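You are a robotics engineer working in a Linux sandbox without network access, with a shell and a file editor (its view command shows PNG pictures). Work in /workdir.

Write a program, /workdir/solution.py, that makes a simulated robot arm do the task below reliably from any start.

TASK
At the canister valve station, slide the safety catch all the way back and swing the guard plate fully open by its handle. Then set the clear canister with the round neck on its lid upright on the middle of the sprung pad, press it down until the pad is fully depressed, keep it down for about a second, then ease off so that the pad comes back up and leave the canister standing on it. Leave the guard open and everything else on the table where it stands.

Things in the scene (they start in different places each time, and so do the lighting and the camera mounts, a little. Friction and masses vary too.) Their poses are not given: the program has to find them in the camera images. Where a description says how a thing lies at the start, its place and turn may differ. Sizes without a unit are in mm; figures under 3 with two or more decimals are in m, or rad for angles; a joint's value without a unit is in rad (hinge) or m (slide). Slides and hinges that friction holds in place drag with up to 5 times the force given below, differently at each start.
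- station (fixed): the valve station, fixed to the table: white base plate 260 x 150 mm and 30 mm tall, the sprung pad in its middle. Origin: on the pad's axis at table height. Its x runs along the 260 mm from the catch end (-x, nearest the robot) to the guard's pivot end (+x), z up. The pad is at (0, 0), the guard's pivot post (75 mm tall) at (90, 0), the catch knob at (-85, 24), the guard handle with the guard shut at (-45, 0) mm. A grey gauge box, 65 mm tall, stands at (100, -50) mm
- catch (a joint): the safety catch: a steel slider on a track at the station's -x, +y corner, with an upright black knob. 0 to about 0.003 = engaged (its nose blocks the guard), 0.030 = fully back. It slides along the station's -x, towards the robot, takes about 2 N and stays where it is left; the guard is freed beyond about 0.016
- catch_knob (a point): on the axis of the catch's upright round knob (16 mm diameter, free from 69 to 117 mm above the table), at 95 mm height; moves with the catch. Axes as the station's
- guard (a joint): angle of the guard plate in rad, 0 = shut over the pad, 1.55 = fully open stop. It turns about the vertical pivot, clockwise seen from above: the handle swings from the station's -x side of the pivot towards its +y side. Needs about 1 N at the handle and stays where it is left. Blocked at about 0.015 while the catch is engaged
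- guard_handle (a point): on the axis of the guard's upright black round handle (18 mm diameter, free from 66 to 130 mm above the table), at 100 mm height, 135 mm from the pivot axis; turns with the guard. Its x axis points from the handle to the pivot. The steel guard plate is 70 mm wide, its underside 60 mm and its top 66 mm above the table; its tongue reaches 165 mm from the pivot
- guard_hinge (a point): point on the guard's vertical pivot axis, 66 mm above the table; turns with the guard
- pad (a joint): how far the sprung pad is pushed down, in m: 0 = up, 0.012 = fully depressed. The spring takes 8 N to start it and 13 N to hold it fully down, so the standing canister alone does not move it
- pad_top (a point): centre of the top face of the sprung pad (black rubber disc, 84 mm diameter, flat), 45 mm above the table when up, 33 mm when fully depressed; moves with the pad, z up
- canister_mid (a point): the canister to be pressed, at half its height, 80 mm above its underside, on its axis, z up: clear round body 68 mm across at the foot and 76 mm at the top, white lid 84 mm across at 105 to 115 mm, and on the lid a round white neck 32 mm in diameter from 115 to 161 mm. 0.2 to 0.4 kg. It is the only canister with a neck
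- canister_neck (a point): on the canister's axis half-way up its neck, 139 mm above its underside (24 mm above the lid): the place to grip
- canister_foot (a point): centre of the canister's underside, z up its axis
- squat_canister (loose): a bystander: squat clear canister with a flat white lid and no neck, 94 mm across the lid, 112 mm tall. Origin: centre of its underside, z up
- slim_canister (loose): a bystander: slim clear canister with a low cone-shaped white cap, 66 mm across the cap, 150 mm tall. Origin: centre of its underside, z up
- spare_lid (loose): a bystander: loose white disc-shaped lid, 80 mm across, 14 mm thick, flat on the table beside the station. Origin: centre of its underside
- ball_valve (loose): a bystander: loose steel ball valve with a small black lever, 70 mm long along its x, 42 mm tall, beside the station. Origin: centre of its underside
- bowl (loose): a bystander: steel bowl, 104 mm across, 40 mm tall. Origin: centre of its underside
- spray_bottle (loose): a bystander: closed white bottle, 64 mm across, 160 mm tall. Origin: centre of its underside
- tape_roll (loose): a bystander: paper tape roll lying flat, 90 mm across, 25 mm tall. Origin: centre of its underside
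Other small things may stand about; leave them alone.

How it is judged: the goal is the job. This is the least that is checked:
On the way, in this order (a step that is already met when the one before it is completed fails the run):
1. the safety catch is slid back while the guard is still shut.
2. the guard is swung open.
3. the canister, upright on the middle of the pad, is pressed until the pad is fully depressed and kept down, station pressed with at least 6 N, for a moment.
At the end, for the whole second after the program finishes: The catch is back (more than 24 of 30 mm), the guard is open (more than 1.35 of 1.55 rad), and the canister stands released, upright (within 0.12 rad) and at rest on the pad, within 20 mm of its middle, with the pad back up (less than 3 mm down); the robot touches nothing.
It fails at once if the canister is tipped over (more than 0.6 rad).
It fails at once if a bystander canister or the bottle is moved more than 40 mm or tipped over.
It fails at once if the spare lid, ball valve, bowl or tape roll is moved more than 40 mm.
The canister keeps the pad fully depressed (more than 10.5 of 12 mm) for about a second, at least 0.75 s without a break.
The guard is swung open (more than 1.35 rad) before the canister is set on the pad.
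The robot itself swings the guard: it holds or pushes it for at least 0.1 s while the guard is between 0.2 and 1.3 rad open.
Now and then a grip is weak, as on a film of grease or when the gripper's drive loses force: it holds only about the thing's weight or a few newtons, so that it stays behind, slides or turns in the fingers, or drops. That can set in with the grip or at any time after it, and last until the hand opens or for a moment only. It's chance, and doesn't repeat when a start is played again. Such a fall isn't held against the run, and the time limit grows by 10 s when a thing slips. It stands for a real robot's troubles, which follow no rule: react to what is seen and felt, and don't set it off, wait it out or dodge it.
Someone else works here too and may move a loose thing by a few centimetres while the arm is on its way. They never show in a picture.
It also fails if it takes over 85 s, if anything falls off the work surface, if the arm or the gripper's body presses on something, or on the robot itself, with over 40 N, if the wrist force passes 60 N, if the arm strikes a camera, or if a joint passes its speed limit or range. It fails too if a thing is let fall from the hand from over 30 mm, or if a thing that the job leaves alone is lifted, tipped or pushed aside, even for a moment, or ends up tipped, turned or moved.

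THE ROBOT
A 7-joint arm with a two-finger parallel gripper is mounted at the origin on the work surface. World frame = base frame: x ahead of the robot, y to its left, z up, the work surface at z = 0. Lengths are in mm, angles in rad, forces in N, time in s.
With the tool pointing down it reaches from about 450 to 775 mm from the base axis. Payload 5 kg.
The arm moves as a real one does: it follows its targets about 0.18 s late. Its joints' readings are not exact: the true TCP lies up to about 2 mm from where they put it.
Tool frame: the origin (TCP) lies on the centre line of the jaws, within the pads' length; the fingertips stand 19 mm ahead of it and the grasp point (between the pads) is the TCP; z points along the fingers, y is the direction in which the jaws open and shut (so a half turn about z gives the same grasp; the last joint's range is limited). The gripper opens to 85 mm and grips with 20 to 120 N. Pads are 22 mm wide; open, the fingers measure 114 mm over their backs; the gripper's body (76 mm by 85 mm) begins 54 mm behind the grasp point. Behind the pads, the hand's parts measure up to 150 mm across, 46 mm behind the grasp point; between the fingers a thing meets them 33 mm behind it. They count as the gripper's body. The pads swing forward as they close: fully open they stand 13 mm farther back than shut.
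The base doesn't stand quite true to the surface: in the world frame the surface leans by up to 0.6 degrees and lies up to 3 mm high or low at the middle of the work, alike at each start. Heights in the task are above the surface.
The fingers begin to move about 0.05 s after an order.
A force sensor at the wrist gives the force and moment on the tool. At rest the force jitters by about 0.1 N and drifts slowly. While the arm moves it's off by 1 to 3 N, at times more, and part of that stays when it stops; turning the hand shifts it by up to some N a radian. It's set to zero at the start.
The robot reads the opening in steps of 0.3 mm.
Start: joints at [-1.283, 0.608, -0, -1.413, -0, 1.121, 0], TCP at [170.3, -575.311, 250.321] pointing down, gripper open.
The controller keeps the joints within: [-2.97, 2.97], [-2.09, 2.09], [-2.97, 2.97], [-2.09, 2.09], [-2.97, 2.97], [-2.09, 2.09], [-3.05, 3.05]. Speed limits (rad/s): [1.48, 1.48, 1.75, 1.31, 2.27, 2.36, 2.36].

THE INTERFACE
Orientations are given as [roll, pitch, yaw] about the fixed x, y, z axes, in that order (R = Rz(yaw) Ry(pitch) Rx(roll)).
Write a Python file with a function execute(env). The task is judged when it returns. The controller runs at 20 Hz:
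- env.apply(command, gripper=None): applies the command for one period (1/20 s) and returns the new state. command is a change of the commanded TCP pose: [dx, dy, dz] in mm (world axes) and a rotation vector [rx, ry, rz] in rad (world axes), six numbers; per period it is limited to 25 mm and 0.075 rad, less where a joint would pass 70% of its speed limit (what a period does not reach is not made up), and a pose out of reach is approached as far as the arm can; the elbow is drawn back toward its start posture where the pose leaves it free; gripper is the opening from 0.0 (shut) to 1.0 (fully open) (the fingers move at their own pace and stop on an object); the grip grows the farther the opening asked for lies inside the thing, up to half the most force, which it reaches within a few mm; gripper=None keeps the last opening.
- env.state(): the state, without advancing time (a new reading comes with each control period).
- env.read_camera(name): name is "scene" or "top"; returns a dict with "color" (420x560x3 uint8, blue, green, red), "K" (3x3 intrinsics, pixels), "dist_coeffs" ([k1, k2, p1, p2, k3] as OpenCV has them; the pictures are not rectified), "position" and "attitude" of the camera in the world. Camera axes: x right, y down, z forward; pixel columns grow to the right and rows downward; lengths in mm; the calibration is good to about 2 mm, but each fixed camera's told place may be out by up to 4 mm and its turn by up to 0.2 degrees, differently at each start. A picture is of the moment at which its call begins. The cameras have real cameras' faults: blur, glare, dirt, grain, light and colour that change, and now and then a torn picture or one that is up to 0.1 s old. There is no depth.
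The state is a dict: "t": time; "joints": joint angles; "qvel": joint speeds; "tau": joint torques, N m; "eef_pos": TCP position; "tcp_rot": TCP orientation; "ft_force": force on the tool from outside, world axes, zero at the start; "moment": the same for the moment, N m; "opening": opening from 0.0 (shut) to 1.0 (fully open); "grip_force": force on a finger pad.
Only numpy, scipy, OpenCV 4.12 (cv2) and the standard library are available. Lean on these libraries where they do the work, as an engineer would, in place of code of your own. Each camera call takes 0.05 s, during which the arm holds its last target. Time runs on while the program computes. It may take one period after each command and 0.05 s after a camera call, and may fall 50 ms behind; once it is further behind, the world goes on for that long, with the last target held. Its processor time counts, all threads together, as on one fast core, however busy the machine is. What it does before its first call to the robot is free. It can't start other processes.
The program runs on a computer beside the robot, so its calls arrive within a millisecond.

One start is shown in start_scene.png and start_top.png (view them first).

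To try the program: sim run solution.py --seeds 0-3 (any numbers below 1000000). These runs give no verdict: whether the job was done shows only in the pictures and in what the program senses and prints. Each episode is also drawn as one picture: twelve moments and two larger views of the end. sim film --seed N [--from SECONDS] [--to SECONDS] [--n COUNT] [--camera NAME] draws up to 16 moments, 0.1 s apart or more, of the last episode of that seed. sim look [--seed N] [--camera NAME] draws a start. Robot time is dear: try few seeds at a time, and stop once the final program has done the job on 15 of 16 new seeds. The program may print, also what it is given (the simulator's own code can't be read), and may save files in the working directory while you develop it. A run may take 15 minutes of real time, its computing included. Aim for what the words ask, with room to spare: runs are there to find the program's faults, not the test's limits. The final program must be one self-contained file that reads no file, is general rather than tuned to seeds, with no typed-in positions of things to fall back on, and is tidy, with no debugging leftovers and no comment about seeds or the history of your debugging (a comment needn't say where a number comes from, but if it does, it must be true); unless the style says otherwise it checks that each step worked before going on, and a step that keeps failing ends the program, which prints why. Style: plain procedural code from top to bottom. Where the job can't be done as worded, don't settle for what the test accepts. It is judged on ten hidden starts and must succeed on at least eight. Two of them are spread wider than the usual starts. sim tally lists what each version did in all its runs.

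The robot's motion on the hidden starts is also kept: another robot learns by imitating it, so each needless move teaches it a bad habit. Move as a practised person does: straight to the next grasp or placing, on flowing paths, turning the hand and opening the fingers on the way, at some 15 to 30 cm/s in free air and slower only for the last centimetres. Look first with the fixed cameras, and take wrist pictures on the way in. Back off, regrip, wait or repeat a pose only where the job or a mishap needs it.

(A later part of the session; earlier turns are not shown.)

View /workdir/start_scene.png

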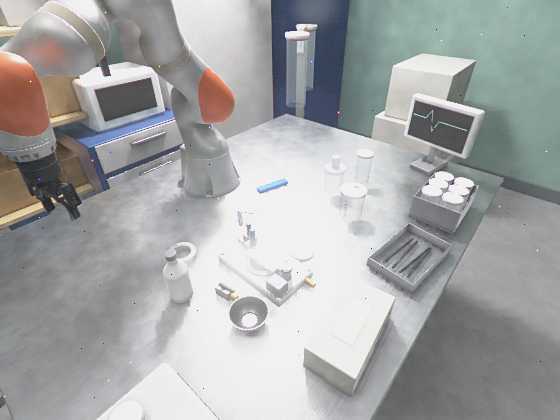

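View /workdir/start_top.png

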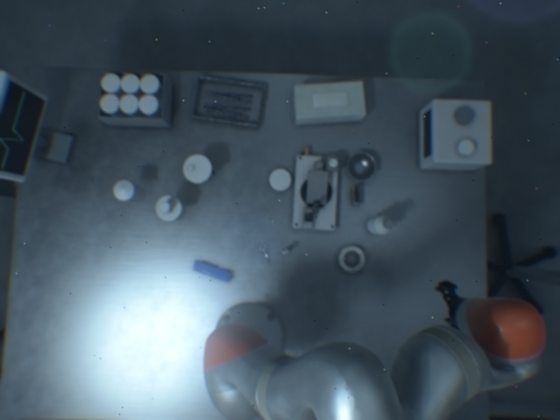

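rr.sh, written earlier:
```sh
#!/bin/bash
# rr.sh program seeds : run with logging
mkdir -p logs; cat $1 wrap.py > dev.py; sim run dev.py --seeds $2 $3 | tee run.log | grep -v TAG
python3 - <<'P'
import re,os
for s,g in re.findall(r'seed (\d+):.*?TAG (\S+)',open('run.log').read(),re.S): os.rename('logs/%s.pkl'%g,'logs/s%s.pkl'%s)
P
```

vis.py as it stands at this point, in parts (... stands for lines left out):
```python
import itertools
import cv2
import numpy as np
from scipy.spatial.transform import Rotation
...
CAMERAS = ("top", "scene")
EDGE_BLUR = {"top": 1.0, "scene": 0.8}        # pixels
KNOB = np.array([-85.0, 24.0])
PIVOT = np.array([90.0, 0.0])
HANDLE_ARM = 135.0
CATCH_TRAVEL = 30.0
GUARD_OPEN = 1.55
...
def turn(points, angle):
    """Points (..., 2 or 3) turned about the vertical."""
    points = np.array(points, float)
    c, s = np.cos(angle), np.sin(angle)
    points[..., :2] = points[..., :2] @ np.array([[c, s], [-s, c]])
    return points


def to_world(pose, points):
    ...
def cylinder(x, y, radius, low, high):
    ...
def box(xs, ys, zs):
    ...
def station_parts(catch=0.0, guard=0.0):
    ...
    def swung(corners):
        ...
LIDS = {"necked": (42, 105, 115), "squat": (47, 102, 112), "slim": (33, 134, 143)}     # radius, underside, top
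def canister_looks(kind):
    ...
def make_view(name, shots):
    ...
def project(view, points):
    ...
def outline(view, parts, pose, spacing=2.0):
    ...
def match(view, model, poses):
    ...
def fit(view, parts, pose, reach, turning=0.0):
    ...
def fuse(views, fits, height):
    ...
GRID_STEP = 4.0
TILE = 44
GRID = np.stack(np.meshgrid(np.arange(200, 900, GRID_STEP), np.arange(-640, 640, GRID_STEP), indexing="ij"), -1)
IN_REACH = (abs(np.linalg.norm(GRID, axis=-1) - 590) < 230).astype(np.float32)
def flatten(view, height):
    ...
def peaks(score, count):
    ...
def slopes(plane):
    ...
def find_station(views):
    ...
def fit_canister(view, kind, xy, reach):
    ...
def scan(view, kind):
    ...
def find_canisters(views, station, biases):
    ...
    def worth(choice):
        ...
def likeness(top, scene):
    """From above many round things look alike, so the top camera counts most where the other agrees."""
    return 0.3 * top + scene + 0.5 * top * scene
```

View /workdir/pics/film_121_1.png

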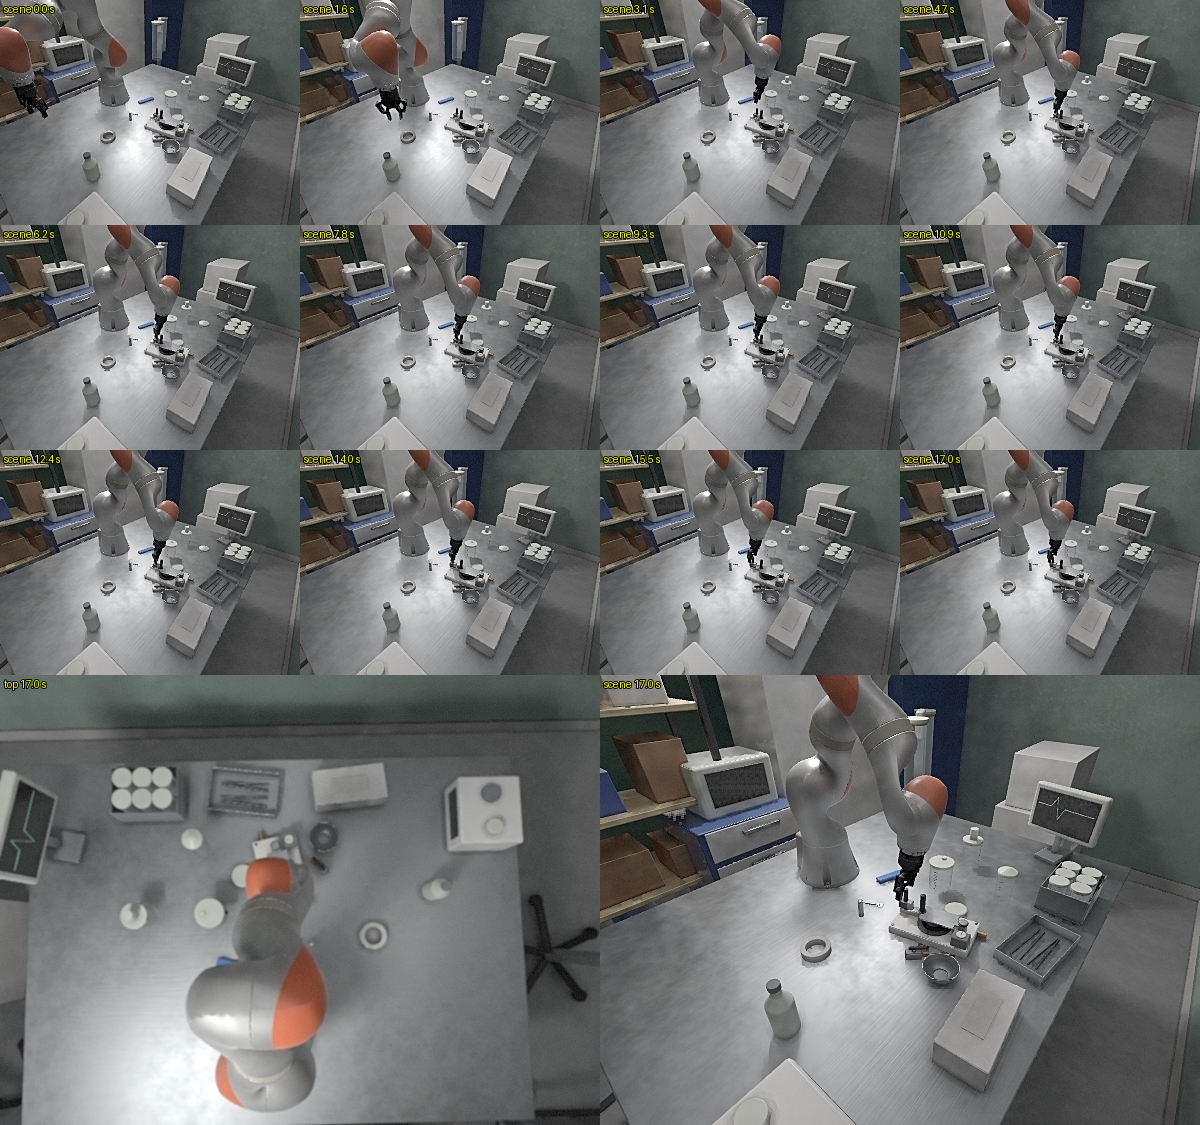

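```bash
cd /workdir; cat > solution.py <<'E'
"""Valve station: slide the catch back, swing the guard open, press the necked canister on the pad.

Lengths are in mm. A hand pose is (x, y, z, yaw, tilt): the tool points down, tilted about the
axis along which the jaws move. The pose of a thing is (x, y, yaw).
"""
import itertools

import cv2
import numpy as np
from scipy.interpolate import BSpline
from scipy.spatial.transform import Rotation

cv2.setNumThreads(1)

# The station, in its own frame
KNOB = np.array([-85.0, 24.0])
KNOB_WIDTH = 16.0
CATCH_TRAVEL = 30.0
PIVOT = np.array([90.0, 0.0])
HANDLE_ARM = 135.0
HANDLE_WIDTH = 18.0
GUARD_OPEN = 1.55
PAD_TOP = 45.0
PAD_TRAVEL = 12.0

# The canisters' lids: radius, underside, top
LIDS = {"necked": (42, 105, 115), "squat": (47, 102, 112), "slim": (33, 134, 143)}
NECK_WIDTH = 32.0

# Heights of the TCP
KNOB_GRIP = 107.0
HANDLE_GRIP = 113.0
NECK_GRIP = 139.0
CLEAR = 215.0                   # the fingertips pass over every canister and the bottle

# The robot
PERIOD = 0.05
JAW_SPAN = 85.0
SHOULDER = np.array([0.0, 0.0, 360.0])
UPPER_ARM, FOREARM, WRIST_TO_TCP = 420.0, 400.0, 281.0
MIN_WRIST_DISTANCE = 435.0      # from the shoulder; nearer, the elbow comes close to its limit
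STIFFNESS = 12.0                # N/mm, sideways at the fingers
SPEED = 260.0
ACCELERATION = 700.0
TRIES = 4

# The cameras, and the cells of the table that are searched in their pictures
CAMERAS = ("top", "scene")
EDGE_BLUR = {"top": 1.0, "scene": 0.8}
CELL = 4.0
TILE = 44
GRID = np.stack(np.meshgrid(np.arange(200, 900, CELL), np.arange(-640, 640, CELL), indexing="ij"), -1)
IN_REACH = abs(np.linalg.norm(GRID, axis=-1) - 590) < 230


class StepFailed(Exception):
    """A step could not be done; the message says why."""


# ------------------------------------------------------------------ shapes

def turn(points, angle):
    """Points (..., 2 or 3) turned about the vertical."""
    points = np.array(points, float)
    c, s = np.cos(angle), np.sin(angle)
    points[..., :2] = points[..., :2] @ np.array([[c, s], [-s, c]])
    return points


def to_world(pose, points):
    points = turn(points, pose[2])
    points[..., :2] += pose[:2]
    return points


def cylinder(x, y, radius, low, high):
    a = np.linspace(0, 2 * np.pi, 32, endpoint=False)
    return np.vstack([np.c_[x + radius * np.cos(a), y + radius * np.sin(a), np.full(32, z)]
                      for z in (low, high)])


def box(xs, ys, zs):
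    return np.array(list(itertools.product(xs, ys, zs)), float)


def on_guard(distance, angle):
    """The point of the guard's centre line at this distance from the pivot."""
    return PIVOT + turn([-distance, 0], -angle)


def station_parts():
    """The shut station's convex parts, hindmost first: corners, tone (1 white, -1 black), weight."""
    x, y = KNOB
    screws = [(cylinder(sx, sy, 5, 30, 32), -1, 1.0) for sx in (-118, 118) for sy in (-63, 63)]
    return [(box((-130, 130), (-75, 75), (0, 30)), 0, 0.3),                     # base plate
            (box((-129, 129), (-74, 74), (29,)), 0.3, 0.5),                     # its top face
            *screws,
            (cylinder(0, 0, 54, 30, 34), -1, 1.5),                              # ring round the pad
            (box((-130, -66), (5, 43), (30, 55)), 0, 0.0),                      # track
            (box((x - 14, x + 14), (y - 13, y + 13), (57, 69)), -1, 1.0),       # slider
            (cylinder(x, y, 8, 69, 117), -1, 1.5),                              # knob
            (box((-41, 72), (-35, 35), (60, 66)), 0, 0.7),                      # guard plate
            (cylinder(*PIVOT, 15, 30, 75), 0, 0.3),                             # pivot post
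            (cylinder(*on_guard(HANDLE_ARM, 0), 9, 66, 130), -1, 1.5),          # handle
            (box((77, 123), (-70, -30), (30, 65)), -0.3, 0.7),                  # gauge box
            (cylinder(100, -50, 15, 66, 66), 1, 1.0)]                           # dial


def canister_looks(kind, foot=0.0):
    """A canister's opaque parts, lit from the front (all white) and from behind (dark sides)."""
    drums = [LIDS[kind], (NECK_WIDTH / 2, 115, 161)] if kind == "necked" else [LIDS[kind]]
    front, behind = [], []
    for radius, low, high in drums:
        low, high = foot + low, foot + high
        front.append((cylinder(0, 0, radius, low + 1, high - 1), 0.4, 1.0))
        behind.append((cylinder(0, 0, radius, low, high), -0.5, 1.0))
        behind.append((cylinder(0, 0, radius - 1, high, high), 0.5, 1.0))
    return front, behind


# ------------------------------------------------------------------ pictures

def take_view(env, name, count=1):
    """A camera's calibration and contrast-normalised edges. A median of three drops a torn picture."""
    shots = [env.read_camera(name) for _ in range(count)]
    greys = [cv2.cvtColor(shot["color"], cv2.COLOR_BGR2GRAY).astype(np.float32) for shot in shots]
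    grey = np.median([g * (100 / g.mean()) for g in greys], axis=0).astype(np.float32)
    grey = cv2.GaussianBlur(np.log(grey + 20), (0, 0), EDGE_BLUR[name])
    gx, gy = (cv2.Sobel(grey, cv2.CV_32F, *order, scale=1 / 8) for order in ((1, 0), (0, 1)))
    contrast = np.sqrt(cv2.GaussianBlur(gx * gx + gy * gy, (0, 0), 3)) + 0.008
    position = np.array(shots[0]["position"], float)
    back = Rotation.from_euler("xyz", shots[0]["attitude"]).as_matrix().T
    return {"name": name, "grey": grey, "edges": cv2.merge([gx / contrast, gy / contrast]),
            "K": np.array(shots[0]["K"]), "dist": shots[0]["dist_coeffs"],
            "position": position, "to_camera": np.c_[back, -back @ position]}


def project(view, points):
    """Pixels of world points, as cv2.projectPoints gives them but without its costly Jacobian."""
    q = cv2.transform(np.asarray(points, np.float32).reshape(1, -1, 3), view["to_camera"]).reshape(points.shape)
    x, y = q[..., 0] / q[..., 2], q[..., 1] / q[..., 2]
    k1, k2, p1, p2, k3 = map(float, view["dist"])
    (fx, _, cx), (_, fy, cy) = view["K"][:2].tolist()
    r = x * x + y * y
    f = 1 + r * (k1 + r * (k2 + r * k3))
    return np.stack([fx * (x * f + 2 * p1 * x * y + p2 * (r + 2 * x * x)) + cx,
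                     fy * (y * f + 2 * p2 * x * y + p1 * (r + 2 * y * y)) + cy], -1)


def outline(view, parts, pose, spacing):
    """The parts' visible outlines. Rows: point in the thing's frame, normal in the picture, tone, weight."""
    hidden = np.zeros(view["grey"].shape, np.uint8)
    last_pixel = np.array(hidden.shape[::-1]) - 1
    rows = []
    for corners, tone, weight in reversed(parts):
        pixels = project(view, to_world(pose, corners))
        hull = cv2.convexHull(pixels, returnPoints=False)[:, 0]
        loop = np.r_[hull, hull[0]]
        sides = np.diff(pixels[loop], axis=0)
        lengths = np.hypot(*sides.T) + 1e-6
        along = np.r_[0, np.cumsum(lengths)]
        count = max(int(along[-1] / spacing), 6)
        at = (np.arange(count) + 0.5) * along[-1] / count
        side = np.searchsorted(along, at) - 1
        points = np.stack([np.interp(at, along, c) for c in corners[loop].T], -1)
        normals = sides[side, ::-1] * [1, -1] / lengths[side, None]
        u, v = np.clip(np.rint(project(view, to_world(pose, points))).astype(int), 0, last_pixel).T
        rows.append(np.c_[points, normals, np.full((count, 2), [tone, weight])][hidden[v, u] == 0])
        cv2.fillConvexPoly(hidden, np.rint(pixels[hull] * 16).astype(np.int32), 1, shift=4)
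    return np.vstack(rows).astype(np.float32)


def match(view, model, poses):
    """For each pose, how well the picture's edges follow the outline: about 1 if well, 0 if not."""
    px, py, yaw = poses.astype(np.float32).T[:, :, None]
    x, y, z, nx, ny, tone, weight = model.T
    c, s = np.cos(yaw), np.sin(yaw)
    points = np.stack(np.broadcast_arrays(px + c * x - s * y, py + s * x + c * y, z), -1)
    edges = cv2.remap(view["edges"], project(view, points), None, cv2.INTER_LINEAR)
    across = edges[..., 0] * nx + edges[..., 1] * ny
    along = edges[..., 1] * nx - edges[..., 0] * ny
    return ((1 - abs(tone)) * abs(across) - tone * across - 0.7 * abs(along)) @ weight / weight.sum()


def fit(view, parts, pose, reach, turning=0.0):
    """The best pose within about reach (mm) and turning (rad) of the given one, and its score."""
    pose, step = np.array(pose, float), 3.0
    for spacing in (4.0, 2.0, 2.0):
        shifts = np.arange(-round(reach / step), round(reach / step) + 1) * step
        turns = np.linspace(-turning, turning, 5 if turning else 1)
        poses = pose + np.stack(np.meshgrid(shifts, shifts, turns), -1).reshape(-1, 3)
        scores = match(view, outline(view, parts, pose, spacing), poses)
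        pose = poses[scores.argmax()]
        reach, step, turning = step * 2 / 3, step / 3, turning / 3
    return pose, float(scores.max())


def fuse(views, places, scores, height):
    """Where the cameras' sight lines to a point at about this height meet."""
    normal, right = np.diag([0, 0, 1.0]), np.array([0, 0, float(height)])
    for view, place, score in zip(views, places, scores):
        point = np.r_[place, height]
        ray = point - view["position"]
        trust = np.clip(2.5 * score / max(*scores, 0.1) - 0.75, 0.01, 1)
        across = trust * (np.eye(3) - np.outer(ray, ray) / (ray @ ray))
        normal += across
        right += across @ point
    return np.linalg.solve(normal, right)[:2]


def peaks(score, count):
    """The grid cells of the highest local maxima."""
    score = (score * IN_REACH).astype(np.float32)
    cells = np.argwhere((score == cv2.dilate(score, np.ones((9, 9)))) & IN_REACH)
    return [tuple(cell) for cell in cells[np.argsort(-score[tuple(cells.T)])[:count]]]


def find_station(views):
    """The station's pose, and the place at which each camera sees it."""
    top, scene = views
    parts = station_parts()
    pixels = project(top, np.dstack([GRID, np.full(IN_REACH.shape, PAD_TOP)]))
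    plan = cv2.remap(top["grey"], pixels, None, cv2.INTER_LINEAR, borderMode=cv2.BORDER_REPLICATE)
    plan -= cv2.GaussianBlur(plan, (0, 0), 4)
    plan /= np.sqrt(cv2.GaussianBlur(plan * plan, (0, 0), 4)) + 0.03
    yaws = np.arange(-0.9, 0.91, 0.075)
    maps = []
    for yaw in yaws:
        sketch = np.zeros((81, 81), np.float32)
        for corners, tone, _ in parts[1:]:
            cells = np.rint((turn(corners, yaw)[:, 1::-1] / CELL + 40) * 16).astype(np.int32)
            cv2.fillConvexPoly(sketch, cv2.convexHull(cells), float(tone), shift=4)
        kernel = cv2.GaussianBlur(sketch, (0, 0), 1) - cv2.GaussianBlur(sketch, (0, 0), 4)
        maps.append(cv2.filter2D(plan, -1, kernel))
    maps = np.stack(maps, -1)
    guesses = [fit(top, parts, [*GRID[cell], yaws[maps[cell].argmax()]], 6, 0.06)
               for cell in peaks(maps.max(-1), 4)]
    from_top = max(guesses, key=lambda guess: guess[1])
    poses, scores = map(np.array, zip(from_top, fit(scene, parts, from_top[0], 18, 0.03)))
    if scores.sum() < 0.7:
        return None
    yaw = np.average(poses[:, 2], weights=scores ** 2)
    return np.r_[fuse(views, poses[:, :2], scores, PAD_TOP), yaw], poses[:, :2]


def fit_canister(view, kind, place, reach, foot=0.0):
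    pose, score = max((fit(view, parts, [*place, 0], reach) for parts in canister_looks(kind, foot)),
                      key=lambda result: result[1])
    return pose[:2], score


def scan(view, kind, bias):
    """A canister's best score near each cell of the grid, for a camera that sees things off by bias."""
    score = np.zeros(IN_REACH.shape, np.float32)
    looks = canister_looks(kind)[:2 if view["name"] == "scene" else 1]
    for i, j in itertools.product(*(range(0, n, TILE) for n in score.shape)):
        tile = np.s_[i:i + TILE, j:j + TILE]
        cells = GRID[tile][IN_REACH[tile]] + bias
        if len(cells):
            poses = np.c_[cells, np.zeros(len(cells))]
            models = [outline(view, parts, poses.mean(0), 4.0) for parts in looks]
            score[tile][IN_REACH[tile]] = np.max([match(view, model, poses) for model in models], 0)
    return cv2.GaussianBlur(cv2.dilate(score, np.ones((3, 3))), (0, 0), 0.8)


def likeness(top, scene):
    """From above many round things look alike, so the top camera counts most where the other agrees."""
    return 0.3 * top + scene + 0.5 * top * scene


def sight_canister(views, biases, kind, place, foot=0.0):
    """What both cameras make of a canister near this place."""
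    seen, scores = map(np.array, zip(*(fit_canister(view, kind, place + bias, 9, foot)
                                       for view, bias in zip(views, biases))))
    return {"place": fuse(views, seen - biases, scores, foot + LIDS[kind][2]), "foot": foot,
            "seen": seen, "scores": scores, "likeness": likeness(*scores)}


def find_canisters(views, biases):
    """The three canisters: the best match that gives each a place of its own."""
    options = []
    for kind in LIDS:
        score = likeness(*(scan(view, kind, bias) for view, bias in zip(views, biases)))
        options.append([sight_canister(views, biases, kind, GRID[cell]) for cell in peaks(score, 5)])
    choices = [choice for choice in itertools.product(*options)
               if all(np.linalg.norm(a["place"] - b["place"]) > 65 for a, b in itertools.combinations(choice, 2))]
    return dict(zip(LIDS, max(choices, key=lambda choice: sum(c["likeness"] for c in choice))))


def survey(env):
    """Find the station and the canisters with both cameras, before the arm is in the way."""
    for _ in range(TRIES):
        views = [take_view(env, name, 3) for name in CAMERAS]
        found = find_station(views)
        if found is not None:
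            station, seen = found
            biases = seen - station[:2]
            canisters = find_canisters(views, biases)
            if canisters["necked"]["likeness"] > 0.55:
                return {"station": station, "biases": biases, "canisters": canisters,
                        "scene_camera": views[1]["position"][:2]}
    raise StepFailed("the station is not seen" if found is None else "the necked canister is not seen")


def shift_scene(scene, shift):
    """The station was felt off the place where it was seen: so is everything the cameras saw."""
    scene["station"][:2] += shift
    scene["biases"] -= shift
    for canister in scene["canisters"].values():
        canister["place"] += shift


def track(view, kind, canister):
    """Follow a canister that may have been moved. Returns how far it went, or None if it is not seen."""
    camera = CAMERAS.index(view["name"])
    seen, score = fit_canister(view, kind, canister["seen"][camera], 66, canister["foot"])
    if score < max(0.45, 0.65 * canister["scores"][camera]):
        return None
    shift = seen - canister["seen"][camera]
    if np.linalg.norm(shift) < 7:
        return 0.0
    canister["place"] += shift
    canister["seen"] += shift
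    return np.linalg.norm(shift)


# ------------------------------------------------------------------ moving

def attitude(pose):
    return Rotation.from_euler("xyz", [np.pi, pose[4], pose[3]])


def command(arm, pose, width=None):
    """One control period towards a hand pose, with the jaws at a width in mm."""
    change = np.r_[pose[:3] - arm["pose"][:3], (attitude(pose) * attitude(arm["pose"]).inv()).as_rotvec()]
    arm["state"] = arm["env"].apply(change, None if width is None else width / JAW_SPAN)
    arm["pose"] = np.array(pose, float)


def tcp(arm):
    return np.array(arm["state"]["eef_pos"], float)


def jaw_width(arm):
    return arm["state"]["opening"] * JAW_SPAN


def force(arm):
    """The force on the tool since the last tare."""
    return np.array(arm["state"]["ft_force"]) - arm["tare"]


def tare(arm):
    arm["tare"] = np.array(arm["state"]["ft_force"], float)


def level(direction, yaw):
    """A level direction, given in a frame with this yaw, as a change of the hand pose."""
    return np.r_[turn(direction, yaw), 0, 0, 0]


def wrist_distance(poses):
    x, y, z, yaw, tilt = np.transpose(poses)
    lean = WRIST_TO_TCP * np.sin(tilt)
    wrist = np.stack([x + lean * np.cos(yaw), y + lean * np.sin(yaw), z + WRIST_TO_TCP * np.cos(tilt)], -1)
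    return np.linalg.norm(wrist - SHOULDER, axis=-1)


def tilt_for(place, height, yaw):
    """The least tilt with which the hand reaches a place close to the base."""
    tilts = np.arange(0, 0.5, 0.01)
    distances = wrist_distance([[*place, height, yaw, tilt] for tilt in tilts])
    return tilts[np.minimum(distances, MIN_WRIST_DISTANCE).argmax()]


def curve(corners, count=200):
    """A smooth path from the first corner to the last that rounds off those between."""
    degree = min(2, len(corners) - 1)
    knots = np.r_[[0] * degree, np.linspace(0, 1, len(corners) - degree + 1), [1] * degree]
    return BSpline(knots, np.array(corners, float), degree)(np.linspace(0, 1, count))


def schedule(path, speed, arrival):
    """The path's poses, one per period, within the joints' speeds and slow over the last centimetres."""
    steps = np.diff(path, axis=0) * [1, 1, 1, 180, 300]
    lengths = np.linalg.norm(steps, axis=1) + 1e-6
    left = np.cumsum(lengths[::-1])[::-1]
    cos_elbow = (wrist_distance(path) ** 2 - UPPER_ARM ** 2 - FOREARM ** 2) / (2 * UPPER_ARM * FOREARM)
    elbow = np.arccos(np.clip(cos_elbow, -1, 0.99))
    last_joint = np.arctan2(path[:, 1], path[:, 0]) - path[:, 3]
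    bend = np.linalg.norm(np.gradient(steps / lengths[:, None], axis=0), axis=1) / lengths
    limit = np.min([np.minimum(speed, arrival + 2.5 * left),
                    np.sqrt(ACCELERATION / (bend + 1e-6)),
                    0.8 * lengths / (abs(np.diff(elbow)) + 1e-9),
                    1.45 * lengths / (abs(np.diff(last_joint)) + 1e-9)], axis=0)
    speeds = np.r_[0, limit[1:], 0]
    for i in range(len(lengths)):
        speeds[i + 1] = min(speeds[i + 1], np.sqrt(speeds[i] ** 2 + 2 * ACCELERATION * lengths[i]))
    for i in reversed(range(len(lengths))):
        speeds[i] = min(speeds[i], np.sqrt(speeds[i + 1] ** 2 + 2 * ACCELERATION * lengths[i]))
    times = np.r_[0, np.cumsum(2 * lengths / (speeds[:-1] + speeds[1:]))]
    ticks = np.linspace(0, times[-1], int(np.ceil(times[-1] / PERIOD)) + 1)[1:]
    return np.stack([np.interp(ticks, times, column) for column in path.T], -1)


def route(arm, corners, speed=SPEED, arrival=40.0):
    return schedule(curve([arm["pose"], *corners]), speed, arrival)


def halt(arm):
    """Stop where the hand is, not where it was last sent."""
    command(arm, np.r_[tcp(arm), arm["pose"][3:]])


def glide(arm, corners, width=None, speed=SPEED):
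    """Move through free air."""
    tare(arm)
    for pose in route(arm, corners, speed):
        command(arm, pose, width)
        if np.linalg.norm(force(arm)) > 25:
            halt(arm)
            raise StepFailed("the hand ran into something")


def arrive(arm):
    """Let the lagging arm catch up with its target."""
    for _ in range(12):
        if np.linalg.norm(tcp(arm) - arm["pose"][:3]) < 1.5:
            return
        command(arm, arm["pose"])
    goal = arm["pose"].copy()
    arm["pose"][:3] = tcp(arm)
    glide(arm, [goal])


def release(arm, width, held):
    """Open the jaws; returns once they are clear of the thing that they held."""
    for _ in range(20):
        command(arm, arm["pose"], width)
        if jaw_width(arm) > held + 10:
            return
    raise StepFailed("the gripper does not open")


# ------------------------------------------------------------------ catch and guard

def grip_post(arm, diameter, squeeze):
    """Close on an upright post, centring the hand on it by touch. Returns whether it is held."""
    arrive(arm)
    tare(arm)
    across = level([0, 1], arm["pose"][3])
    width, side = jaw_width(arm), 0.0
    while width > diameter - 0.5 and abs(side) < 2.5:
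        width -= 1.2
        command(arm, arm["pose"], width)
        side = force(arm) @ across[:3]
    goal = arm["pose"] + across * np.sign(side) * max(jaw_width(arm) - diameter + 0.3, 0) / 2
    for _ in range(20):
        off = abs((goal[:3] - tcp(arm)) @ across[:3])
        if off < 0.6:
            break
        command(arm, goal, diameter + 2 * off - 1)
    for _ in range(3):
        command(arm, goal, diameter - squeeze)
    return abs(jaw_width(arm) - diameter) < 3 and arm["state"]["grip_force"] > 0.5


def drive_to_stop(arm, hand_at, start, stop, speed, along, diameter):
    """Drive a held post from start to its end stop (mm along its way), yielding sideways.

    hand_at(s) is the hand pose at s; along is the way of travel in the hand's yaw frame.
    Returns whether the stop was felt, and the s that the hand came to.
    """
    s, pace = start, 0.0
    give = arm["pose"] - hand_at(start)
    reached, drags = start, []
    while reached < stop + 14:
        ahead = level(along, arm["state"]["tcp_rot"][2])
        aside = level([-along[1], along[0]], arm["state"]["tcp_rot"][2])
        drag = -force(arm) @ ahead[:3]
        drags.append(drag)
        if jaw_width(arm) < diameter - 2.5 and arm["state"]["grip_force"] < 0.5:
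            break
        if drag > 22 or (reached > stop - 12 and len(drags) > 8 and drag > np.median(drags[-12:-2]) + 6):
            halt(arm)
            return reached > stop - 12, reached - drag / STIFFNESS
        pace = min(speed, pace + 0.5 * ACCELERATION * PERIOD, 14 + 3.5 * max(stop - 4 - s, 0))
        s += pace * PERIOD
        give += aside * np.clip(0.02 * force(arm) @ aside[:3], -0.6, 0.6)
        command(arm, hand_at(s) + give)
        behind = np.linspace(max(start, s - 40), s, 161)
        reached = behind[np.linalg.norm(hand_at(behind)[:, :3] + give[:3] - tcp(arm), axis=1).argmin()]
    halt(arm)
    return False, reached


def slide_catch(arm, scene):
    station = scene["station"]
    tilt = tilt_for(to_world(station, KNOB - [CATCH_TRAVEL + 10, 0]), KNOB_GRIP, station[2])

    def hand_at(s):
        return np.r_[to_world(station, KNOB), KNOB_GRIP, station[2], tilt] + np.multiply.outer(s, level([-1, 0], station[2]))

    # The way in bends round the base, where tall things stand that the arm cannot reach over.
    goal = hand_at(0.0)
    middle = (arm["pose"] + goal) / 2
    middle[:2] *= max(1, 560 / np.linalg.norm(middle[:2]))
    middle[2] = CLEAR + 20
    glide(arm, [middle, goal + [0, 0, CLEAR - KNOB_GRIP, 0, 0], goal], KNOB_WIDTH + 26)
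    at = 0.0
    for _ in range(TRIES):
        if grip_post(arm, KNOB_WIDTH, 2.0):
            across = turn([0, 1], station[2])
            shift_scene(scene, across * ((arm["pose"] - hand_at(at))[:2] @ across))
            done, reached = drive_to_stop(arm, hand_at, at, CATCH_TRAVEL, 70, [-1, 0], KNOB_WIDTH)
            print("catch", done, reached)
            if done and reached > CATCH_TRAVEL - 6:
                return
            at = np.clip(reached - (0 if done else 15), 0, CATCH_TRAVEL - 2)
        else:
            at = max(at - 10, 0.0)
        release(arm, KNOB_WIDTH + 26, KNOB_WIDTH)
        glide(arm, [hand_at(at)])
    raise StepFailed("the catch does not go back to its stop")


def swing_guard(arm, scene):
    station = scene["station"]
    tilt = tilt_for(to_world(station, on_guard(HANDLE_ARM, 0)), HANDLE_GRIP, station[2])
    stop = GUARD_OPEN * HANDLE_ARM

    def hand_at(s):
        yaw = station[2] - np.asarray(s) / HANDLE_ARM
        x, y = to_world(station, PIVOT)
        return np.stack(np.broadcast_arrays(x - HANDLE_ARM * np.cos(yaw), y - HANDLE_ARM * np.sin(yaw),
                                            HANDLE_GRIP, yaw, tilt), -1)

    # The knob leaves the open jaws at one side and the handle comes in at the other.
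    release(arm, 56, KNOB_WIDTH)
    goal = hand_at(0.0)
    step = level([22, 0], station[2])
    for pose in route(arm, [arm["pose"] + step, goal - 1.5 * step, goal], 180):
        near = np.linalg.norm(tcp(arm) - goal[:3]) < 20
        command(arm, pose, HANDLE_WIDTH + 8 if near else 56)
    at = 0.0
    for _ in range(TRIES):
        if grip_post(arm, HANDLE_WIDTH, 1.2):
            done, reached = drive_to_stop(arm, hand_at, at, stop, 160, [0, 1], HANDLE_WIDTH)
            print("guard", done, reached - stop)
            if done:
                if abs(jaw_width(arm) - HANDLE_WIDTH) < 2:
                    shift_scene(scene, turn([reached - stop, 0], station[2]))
                return
            at = np.clip(reached - 5, 0, stop - 5)
        release(arm, HANDLE_WIDTH + 30, HANDLE_WIDTH)
        glide(arm, [hand_at(at)])
    raise StepFailed("the guard does not swing to its stop")


# ------------------------------------------------------------------ canister

def neck_grasp(arm, scene):
    """The hand pose at the neck.

    The jaws forgive most along their own axis, so this lies roughly along the scene camera's line
    of sight. The hand turns little and keeps its fingers off the slim canister.
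    """
    canister, slim = scene["canisters"]["necked"], scene["canisters"]["slim"]
    place, height = canister["place"], canister["foot"] + NECK_GRIP
    sight = place - scene["scene_camera"]
    sight /= np.linalg.norm(sight)

    def cost(yaw):
        jaws = turn([0, 1], yaw)
        room = min(np.linalg.norm(place + side * 45 * jaws - slim["place"]) for side in (-1, 1)) - 48
        return (abs(yaw - arm["pose"][3]) + 5 * max(0.7 - abs(jaws @ sight), 0)
                + 0.2 * max(25 - room, 0) + 10 * tilt_for(place, height, yaw))

    yaw = min(np.arctan2(place[1], place[0]) + np.arange(-2.2, 1.3, 0.1), key=cost)
    return np.r_[place, height, yaw, tilt_for(place, height, yaw)]


def reach_neck(arm, scene):
    """Bring the open jaws round the neck, watching whether the canister stays where it was.

    Returns whether the hand got there.
    """
    canister = scene["canisters"]["necked"]
    goal = neck_grasp(arm, scene)
    over = CLEAR + canister["foot"]
    rise = np.r_[arm["pose"][:2], max(arm["pose"][2], over), arm["pose"][3:]]
    poses = list(route(arm, [rise - [0, 0, 35, 0, 0], rise, np.r_[goal[:2], over, goal[3:]],
                             np.r_[goal[:2], over - 40, goal[3:]], goal]))
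    tare(arm)
    tick = 0
    while poses:
        command(arm, poses.pop(0), 76)
        tick += 1
        if tick % 3 == 0:
            print(np.round(tcp(arm) - goal[:3]), track(take_view(arm["env"], "scene"), "necked", canister))
            if np.linalg.norm(canister["place"] - goal[:2]) > 1:
                goal[:2] = canister["place"]
                poses = list(route(arm, [np.r_[goal[:2], over, goal[3:]], np.r_[goal[:2], over - 40, goal[3:]], goal]))
    return True


def grip_neck(arm):
    """Close on the neck. Returns whether it is held."""
    for width in np.arange(jaw_width(arm), NECK_WIDTH - 8, -4.0):
        command(arm, arm["pose"], width)
    for _ in range(2):
        command(arm, arm["pose"], NECK_WIDTH - 8)
    return holds_neck(arm)


def holds_neck(arm):
    return abs(jaw_width(arm) - NECK_WIDTH) < 4.5


def carrying_path(arm, scene):
    """Corners of the shortest way to just above the pad that keeps the canister low and clear."""
    station, canisters = scene["station"], scene["canisters"]
    fixed = [(KNOB - [CATCH_TRAVEL, 0], 8, 117), (KNOB - [CATCH_TRAVEL - 20, 0], 25, 69),
             (on_guard(HANDLE_ARM, GUARD_OPEN), 9, 130), (on_guard(155, GUARD_OPEN), 12, 66),
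             (on_guard(125, GUARD_OPEN) - [27, 0], 10, 66), ([100, -50], 30, 65)]
    fixed += [(on_guard(distance, GUARD_OPEN), 35, 75) for distance in (0, 35, 70, 100)]
    things = [(to_world(station, place), radius, top) for place, radius, top in fixed]
    things += [(canisters["squat"]["place"], 47, 120), (canisters["slim"]["place"], 33, 150)]
    places, radii, tops = map(np.array, zip(*things))
    start, pad = arm["pose"][:2], station[:2]
    bystanders_seen = min(canisters[kind]["likeness"] for kind in ("squat", "slim")) > 0.6
    aside = turn((pad - start) / np.linalg.norm(pad - start), np.pi / 2)
    ways = []
    for share, swerve in itertools.product((0.25, 0.5, 0.75), np.arange(-200, 201, 20)):
        via = start + share * (pad - start) + swerve * aside
        line = curve([start, via, pad], 40)
        gaps = np.linalg.norm(line[:, None] - places, axis=-1) - radii - LIDS["necked"][0]
        tight = gaps.min(0) < np.minimum(np.minimum(gaps[0], gaps[-1]) - 3, 25)
        foot = max([PAD_TOP, *tops[tight]] if bystanders_seen else tops) + 25
        radius = np.linalg.norm(line, axis=1)
        strain = max(min(420, radius[0]) - radius.min(), radius.max() - max(740, radius[0]), 0)
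        length = np.linalg.norm(np.diff(line, axis=0), axis=1).sum()
        ways.append((length + 2 * foot + 20 * strain + abs(share - 0.5), foot, line))
    _, foot, line = min(ways, key=lambda way: way[0])
    print("carry", foot, np.round(line[20] - (start + pad) / 2))
    height, held = foot + NECK_GRIP, arm["pose"][3:]
    return [[*start, height - 15, *held], *([*line[i], height, *held] for i in (2, 13, 26, 37)),
            [*pad, height - 5, *held], [*pad, PAD_TOP + NECK_GRIP + 8, *held]]


def carry(arm, scene):
    """Carry the canister to just above the pad. Returns whether it is still held."""
    for pose in route(arm, carrying_path(arm, scene), 220):
        command(arm, pose)
        if not holds_neck(arm):
            halt(arm)
            return False
    return True


def press(arm):
    """Set the canister on the pad, hold the pad down for a second and let it come up again."""
    down = np.array([0, 0, -1.0, 0, 0])
    tare(arm)
    while force(arm)[2] < 5:
        if tcp(arm)[2] < PAD_TOP + NECK_GRIP - 15 or not holds_neck(arm):
            return False
        command(arm, arm["pose"] + down * 30 * PERIOD)
    touch = tcp(arm)[2]
    held = 0.0
    for _ in range(120):
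        push = force(arm)[2]
        left = arm["pose"][2] - (touch - PAD_TRAVEL + 2)
        command(arm, arm["pose"] + down * (min(left, 1.5) if left > 0.25 and push < 17 else np.clip(0.03 * (22 - push), -0.3, 0.25)))
        held = held + PERIOD if push > 17.5 else 0.0
        if held > 1.1:
            break
    else:
        raise StepFailed("the pad does not stay down")
    bottom = tcp(arm)[2]
    print("press", touch, bottom)
    glide(arm, [np.r_[arm["pose"][:2], bottom + PAD_TRAVEL, arm["pose"][3:]]], speed=30)
    arrive(arm)
    return True


def place_canister(arm, scene):
    release(arm, 76, HANDLE_WIDTH)
    reach_neck(arm, scene)
    arrive(arm)
    if not (grip_neck(arm) and carry(arm, scene) and press(arm)):
        raise StepFailed("lost")
    release(arm, 76, NECK_WIDTH)
    glide(arm, [arm["pose"] + [0, 0, 70, 0, 0]])
    arrive(arm)
    seen, score = fit_canister(take_view(arm["env"], "scene", 3), "necked", scene["station"][:2] + scene["biases"][1], 30, PAD_TOP)
    print("end", seen - scene["biases"][1] - scene["station"][:2], score)


def execute(env):
    state = env.state()
    arm = {"env": env, "state": state, "tare": np.zeros(3),
           "pose": np.r_[state["eef_pos"], state["tcp_rot"][2], 0.0]}
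    try:
        scene = survey(env)
        print(scene["station"].round(2), {k: (c["place"].round(), round(c["likeness"], 2)) for k, c in scene["canisters"].items()})
        slide_catch(arm, scene)
        swing_guard(arm, scene)
        print(scene["station"].round(2))
        place_canister(arm, scene)
    except StepFailed as reason:
        print("Stopped:", reason)
E
cat > pl.py <<'E'
import pickle,sys,numpy as np,cv2
def plot(seed,t0=0,t1=99):
    rows,_=pickle.load(open('logs/s%s.pkl'%seed,'rb'))
    t=np.array([r[2]['t'] for r in rows]);P=np.array([r[2]['eef_pos'] for r in rows]);F=np.array([r[2]['ft_force'] for r in rows])
    o=np.array([r[2]['opening']*85 for r in rows]);g=np.array([r[2]['grip_force'] for r in rows]);v=np.r_[0,np.linalg.norm(np.diff(P,axis=0),axis=1)/np.diff(t)]
    t1=min(t1,t[-1]);W=1600;out=[]
    for name,ys,lo,hi in(('speed,z',[v,P[:,2]],0,330),('F',F.T,-30,40),('open,grip',[o,g],0,90)):
        im=np.full((260,W,3),255,np.uint8)
        for k in range(int(t0),int(t1)+1): x=int((k-t0)/(t1-t0)*W);cv2.line(im,(x,0),(x,260),(225,)*3);cv2.putText(im,str(k),(x,255),0,.4,0)
        for y in range(lo,hi,50 if hi>100 else 10): yy=int(260-(y-lo)/(hi-lo)*260);cv2.line(im,(0,yy),(W,yy),(225,)*3);cv2.putText(im,str(y),(0,yy),0,.4,0)
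        for y,c in zip(ys,((0,0,255),(0,160,0),(255,0,0))): cv2.polylines(im,[np.c_[(t-t0)/(t1-t0)*W,260-(y-lo)/(hi-lo)*260].astype(np.int32)],False,c,1,cv2.LINE_AA)
        cv2.putText(im,'%s %s'%(seed,name),(40,15),0,.5,0);out.append(im)
    return np.vstack(out)
if __name__=='__main__': cv2.imwrite('/tmp/p.png',np.vstack([plot(s) for s in sys.argv[1:]]))
E
./rr.sh solution.py 1-2 --film; python3 pl.py 1 2
```

View /tmp/p.png

```text
seed 1: ran (28.25 s, 0.45 s of it while the program computed)
  peaks (forces smoothed over 0.04 s; joint_speed as a share of its limit): {'wrist_N': 30.07, 'joint_speed': 0.53}
  printed:
     0.75 [ 5.3822e+02 -2.1230e+01  2.3000e-01] {'necked': (array([401., 447.]), np.float64(1.53)), 'squat': (array([405., 210.]), np.float64(2.46)), 'slim': (array([637., 255.]), np.float64(2.62))}
     6.95 catch True 28.857589137571843
    11.45 guard True 1.8721424636616462
    11.45 [ 5.4128e+02 -2.6060e+01  2.3000e-01]
    11.80 [ 193. -318.  -25.] None
    12.00 [ 192. -318.  -17.] None
    12.20 [ 192. -318.    6.] None
    12.40 [ 193. -318.   35.] None
    12.60 [ 192. -318.   54.] None
    12.80 [ 189. -312.   63.] None
    13.00 [ 178. -294.   69.] None
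    13.20 [ 162. -267.   72.] None
    13.40 [ 144. -238.   74.] None
    13.60 [ 126. -208.   75.] None
    13.80 [ 108. -178.   76.] 0.0
    14.00 [  90. -149.   76.] 0.0
    14.20 [  72. -119.   76.] 0.0
    14.40 [ 54. -89.  75.] 0.0
    14.60 [ 37. -60.  73.] 0.0
    14.80 [ 19. -31.  69.] 0.0
    15.00 [  6. -10.  64.] 0.0
    15.20 [ 1. -2. 56.] 0.0
    15.40 [ 0. -0. 41.] 0.0
    15.60 [ 0.  0. 24.] 0.0
    15.80 [ 0.  0. 12.] 0.0
    16.85 carry 145 [ 2. -6.]
    24.95 press 185.15256395161728 173.65781577274117
    26.95 end [ 2.33333333 -0.66666667] 0.8730707168579102
seed 2: ran (17.62 s, 0.47 s of it while the program computed)
  peaks (forces smoothed over 0.04 s; joint_speed as a share of its limit): {'wrist_N': 24.12, 'joint_speed': 0.54}; upsets: ['canister was moved 19 mm at 13.1 s']
  printed:
     0.78 [ 4.8457e+02 -2.6052e+02 -2.0000e-01] {'necked': (array([652., 184.]), np.float64(1.24)), 'squat': (array([436., 163.]), np.float64(2.43)), 'slim': (array([478., 338.]), np.float64(1.72))}
     6.12 catch True 27.89127629608987
    10.18 guard True -4.812289192161387
    10.18 [ 4.7974e+02 -2.6014e+02 -2.0000e-01]
    10.53 [ -53. -336.  -25.] 0.0
    10.72 [ -53. -335.  -17.] 0.0
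    10.93 [ -53. -335.    7.] 0.0
    11.12 [ -53. -335.   36.] 0.0
    11.32 [ -53. -335.   54.] 0.0
    11.53 [ -52. -327.   64.] 0.0
    11.72 [ -48. -303.   70.] 0.0
    11.93 [ -42. -268.   73.] 0.0
    12.12 [ -36. -231.   75.] 0.0
    12.32 [ -30. -193.   76.] 0.0
    12.53 [ -24. -155.   76.] 0.0
    12.72 [ -18. -117.   75.] 0.0
    12.93 [-12. -79.  74.] 0.0
    13.12 [ -6. -42.  71.] 0.0
    13.32 [ -2. -14.  65.] 19.08169570848228
    13.53 [-17.   6.  59.] 0.0
    13.72 [-11.   5.  63.] 0.0
    13.93 [-3.  2. 64.] 0.0
    14.12 [-0.  0. 52.] 0.0
    14.32 [ 0.  0. 34.] 0.0
    14.53 [ 0.  0. 19.] 0.0
    14.72 [ 0. -0.  8.] 0.0
    15.72 carry 94 [-62. -44.]
    16.32 Stopped: lost
seed 1 drawn, picture: /workdir/pics/film_123_1.png
seed 2 drawn, picture: /workdir/pics/film_123_2.png
2 run
```

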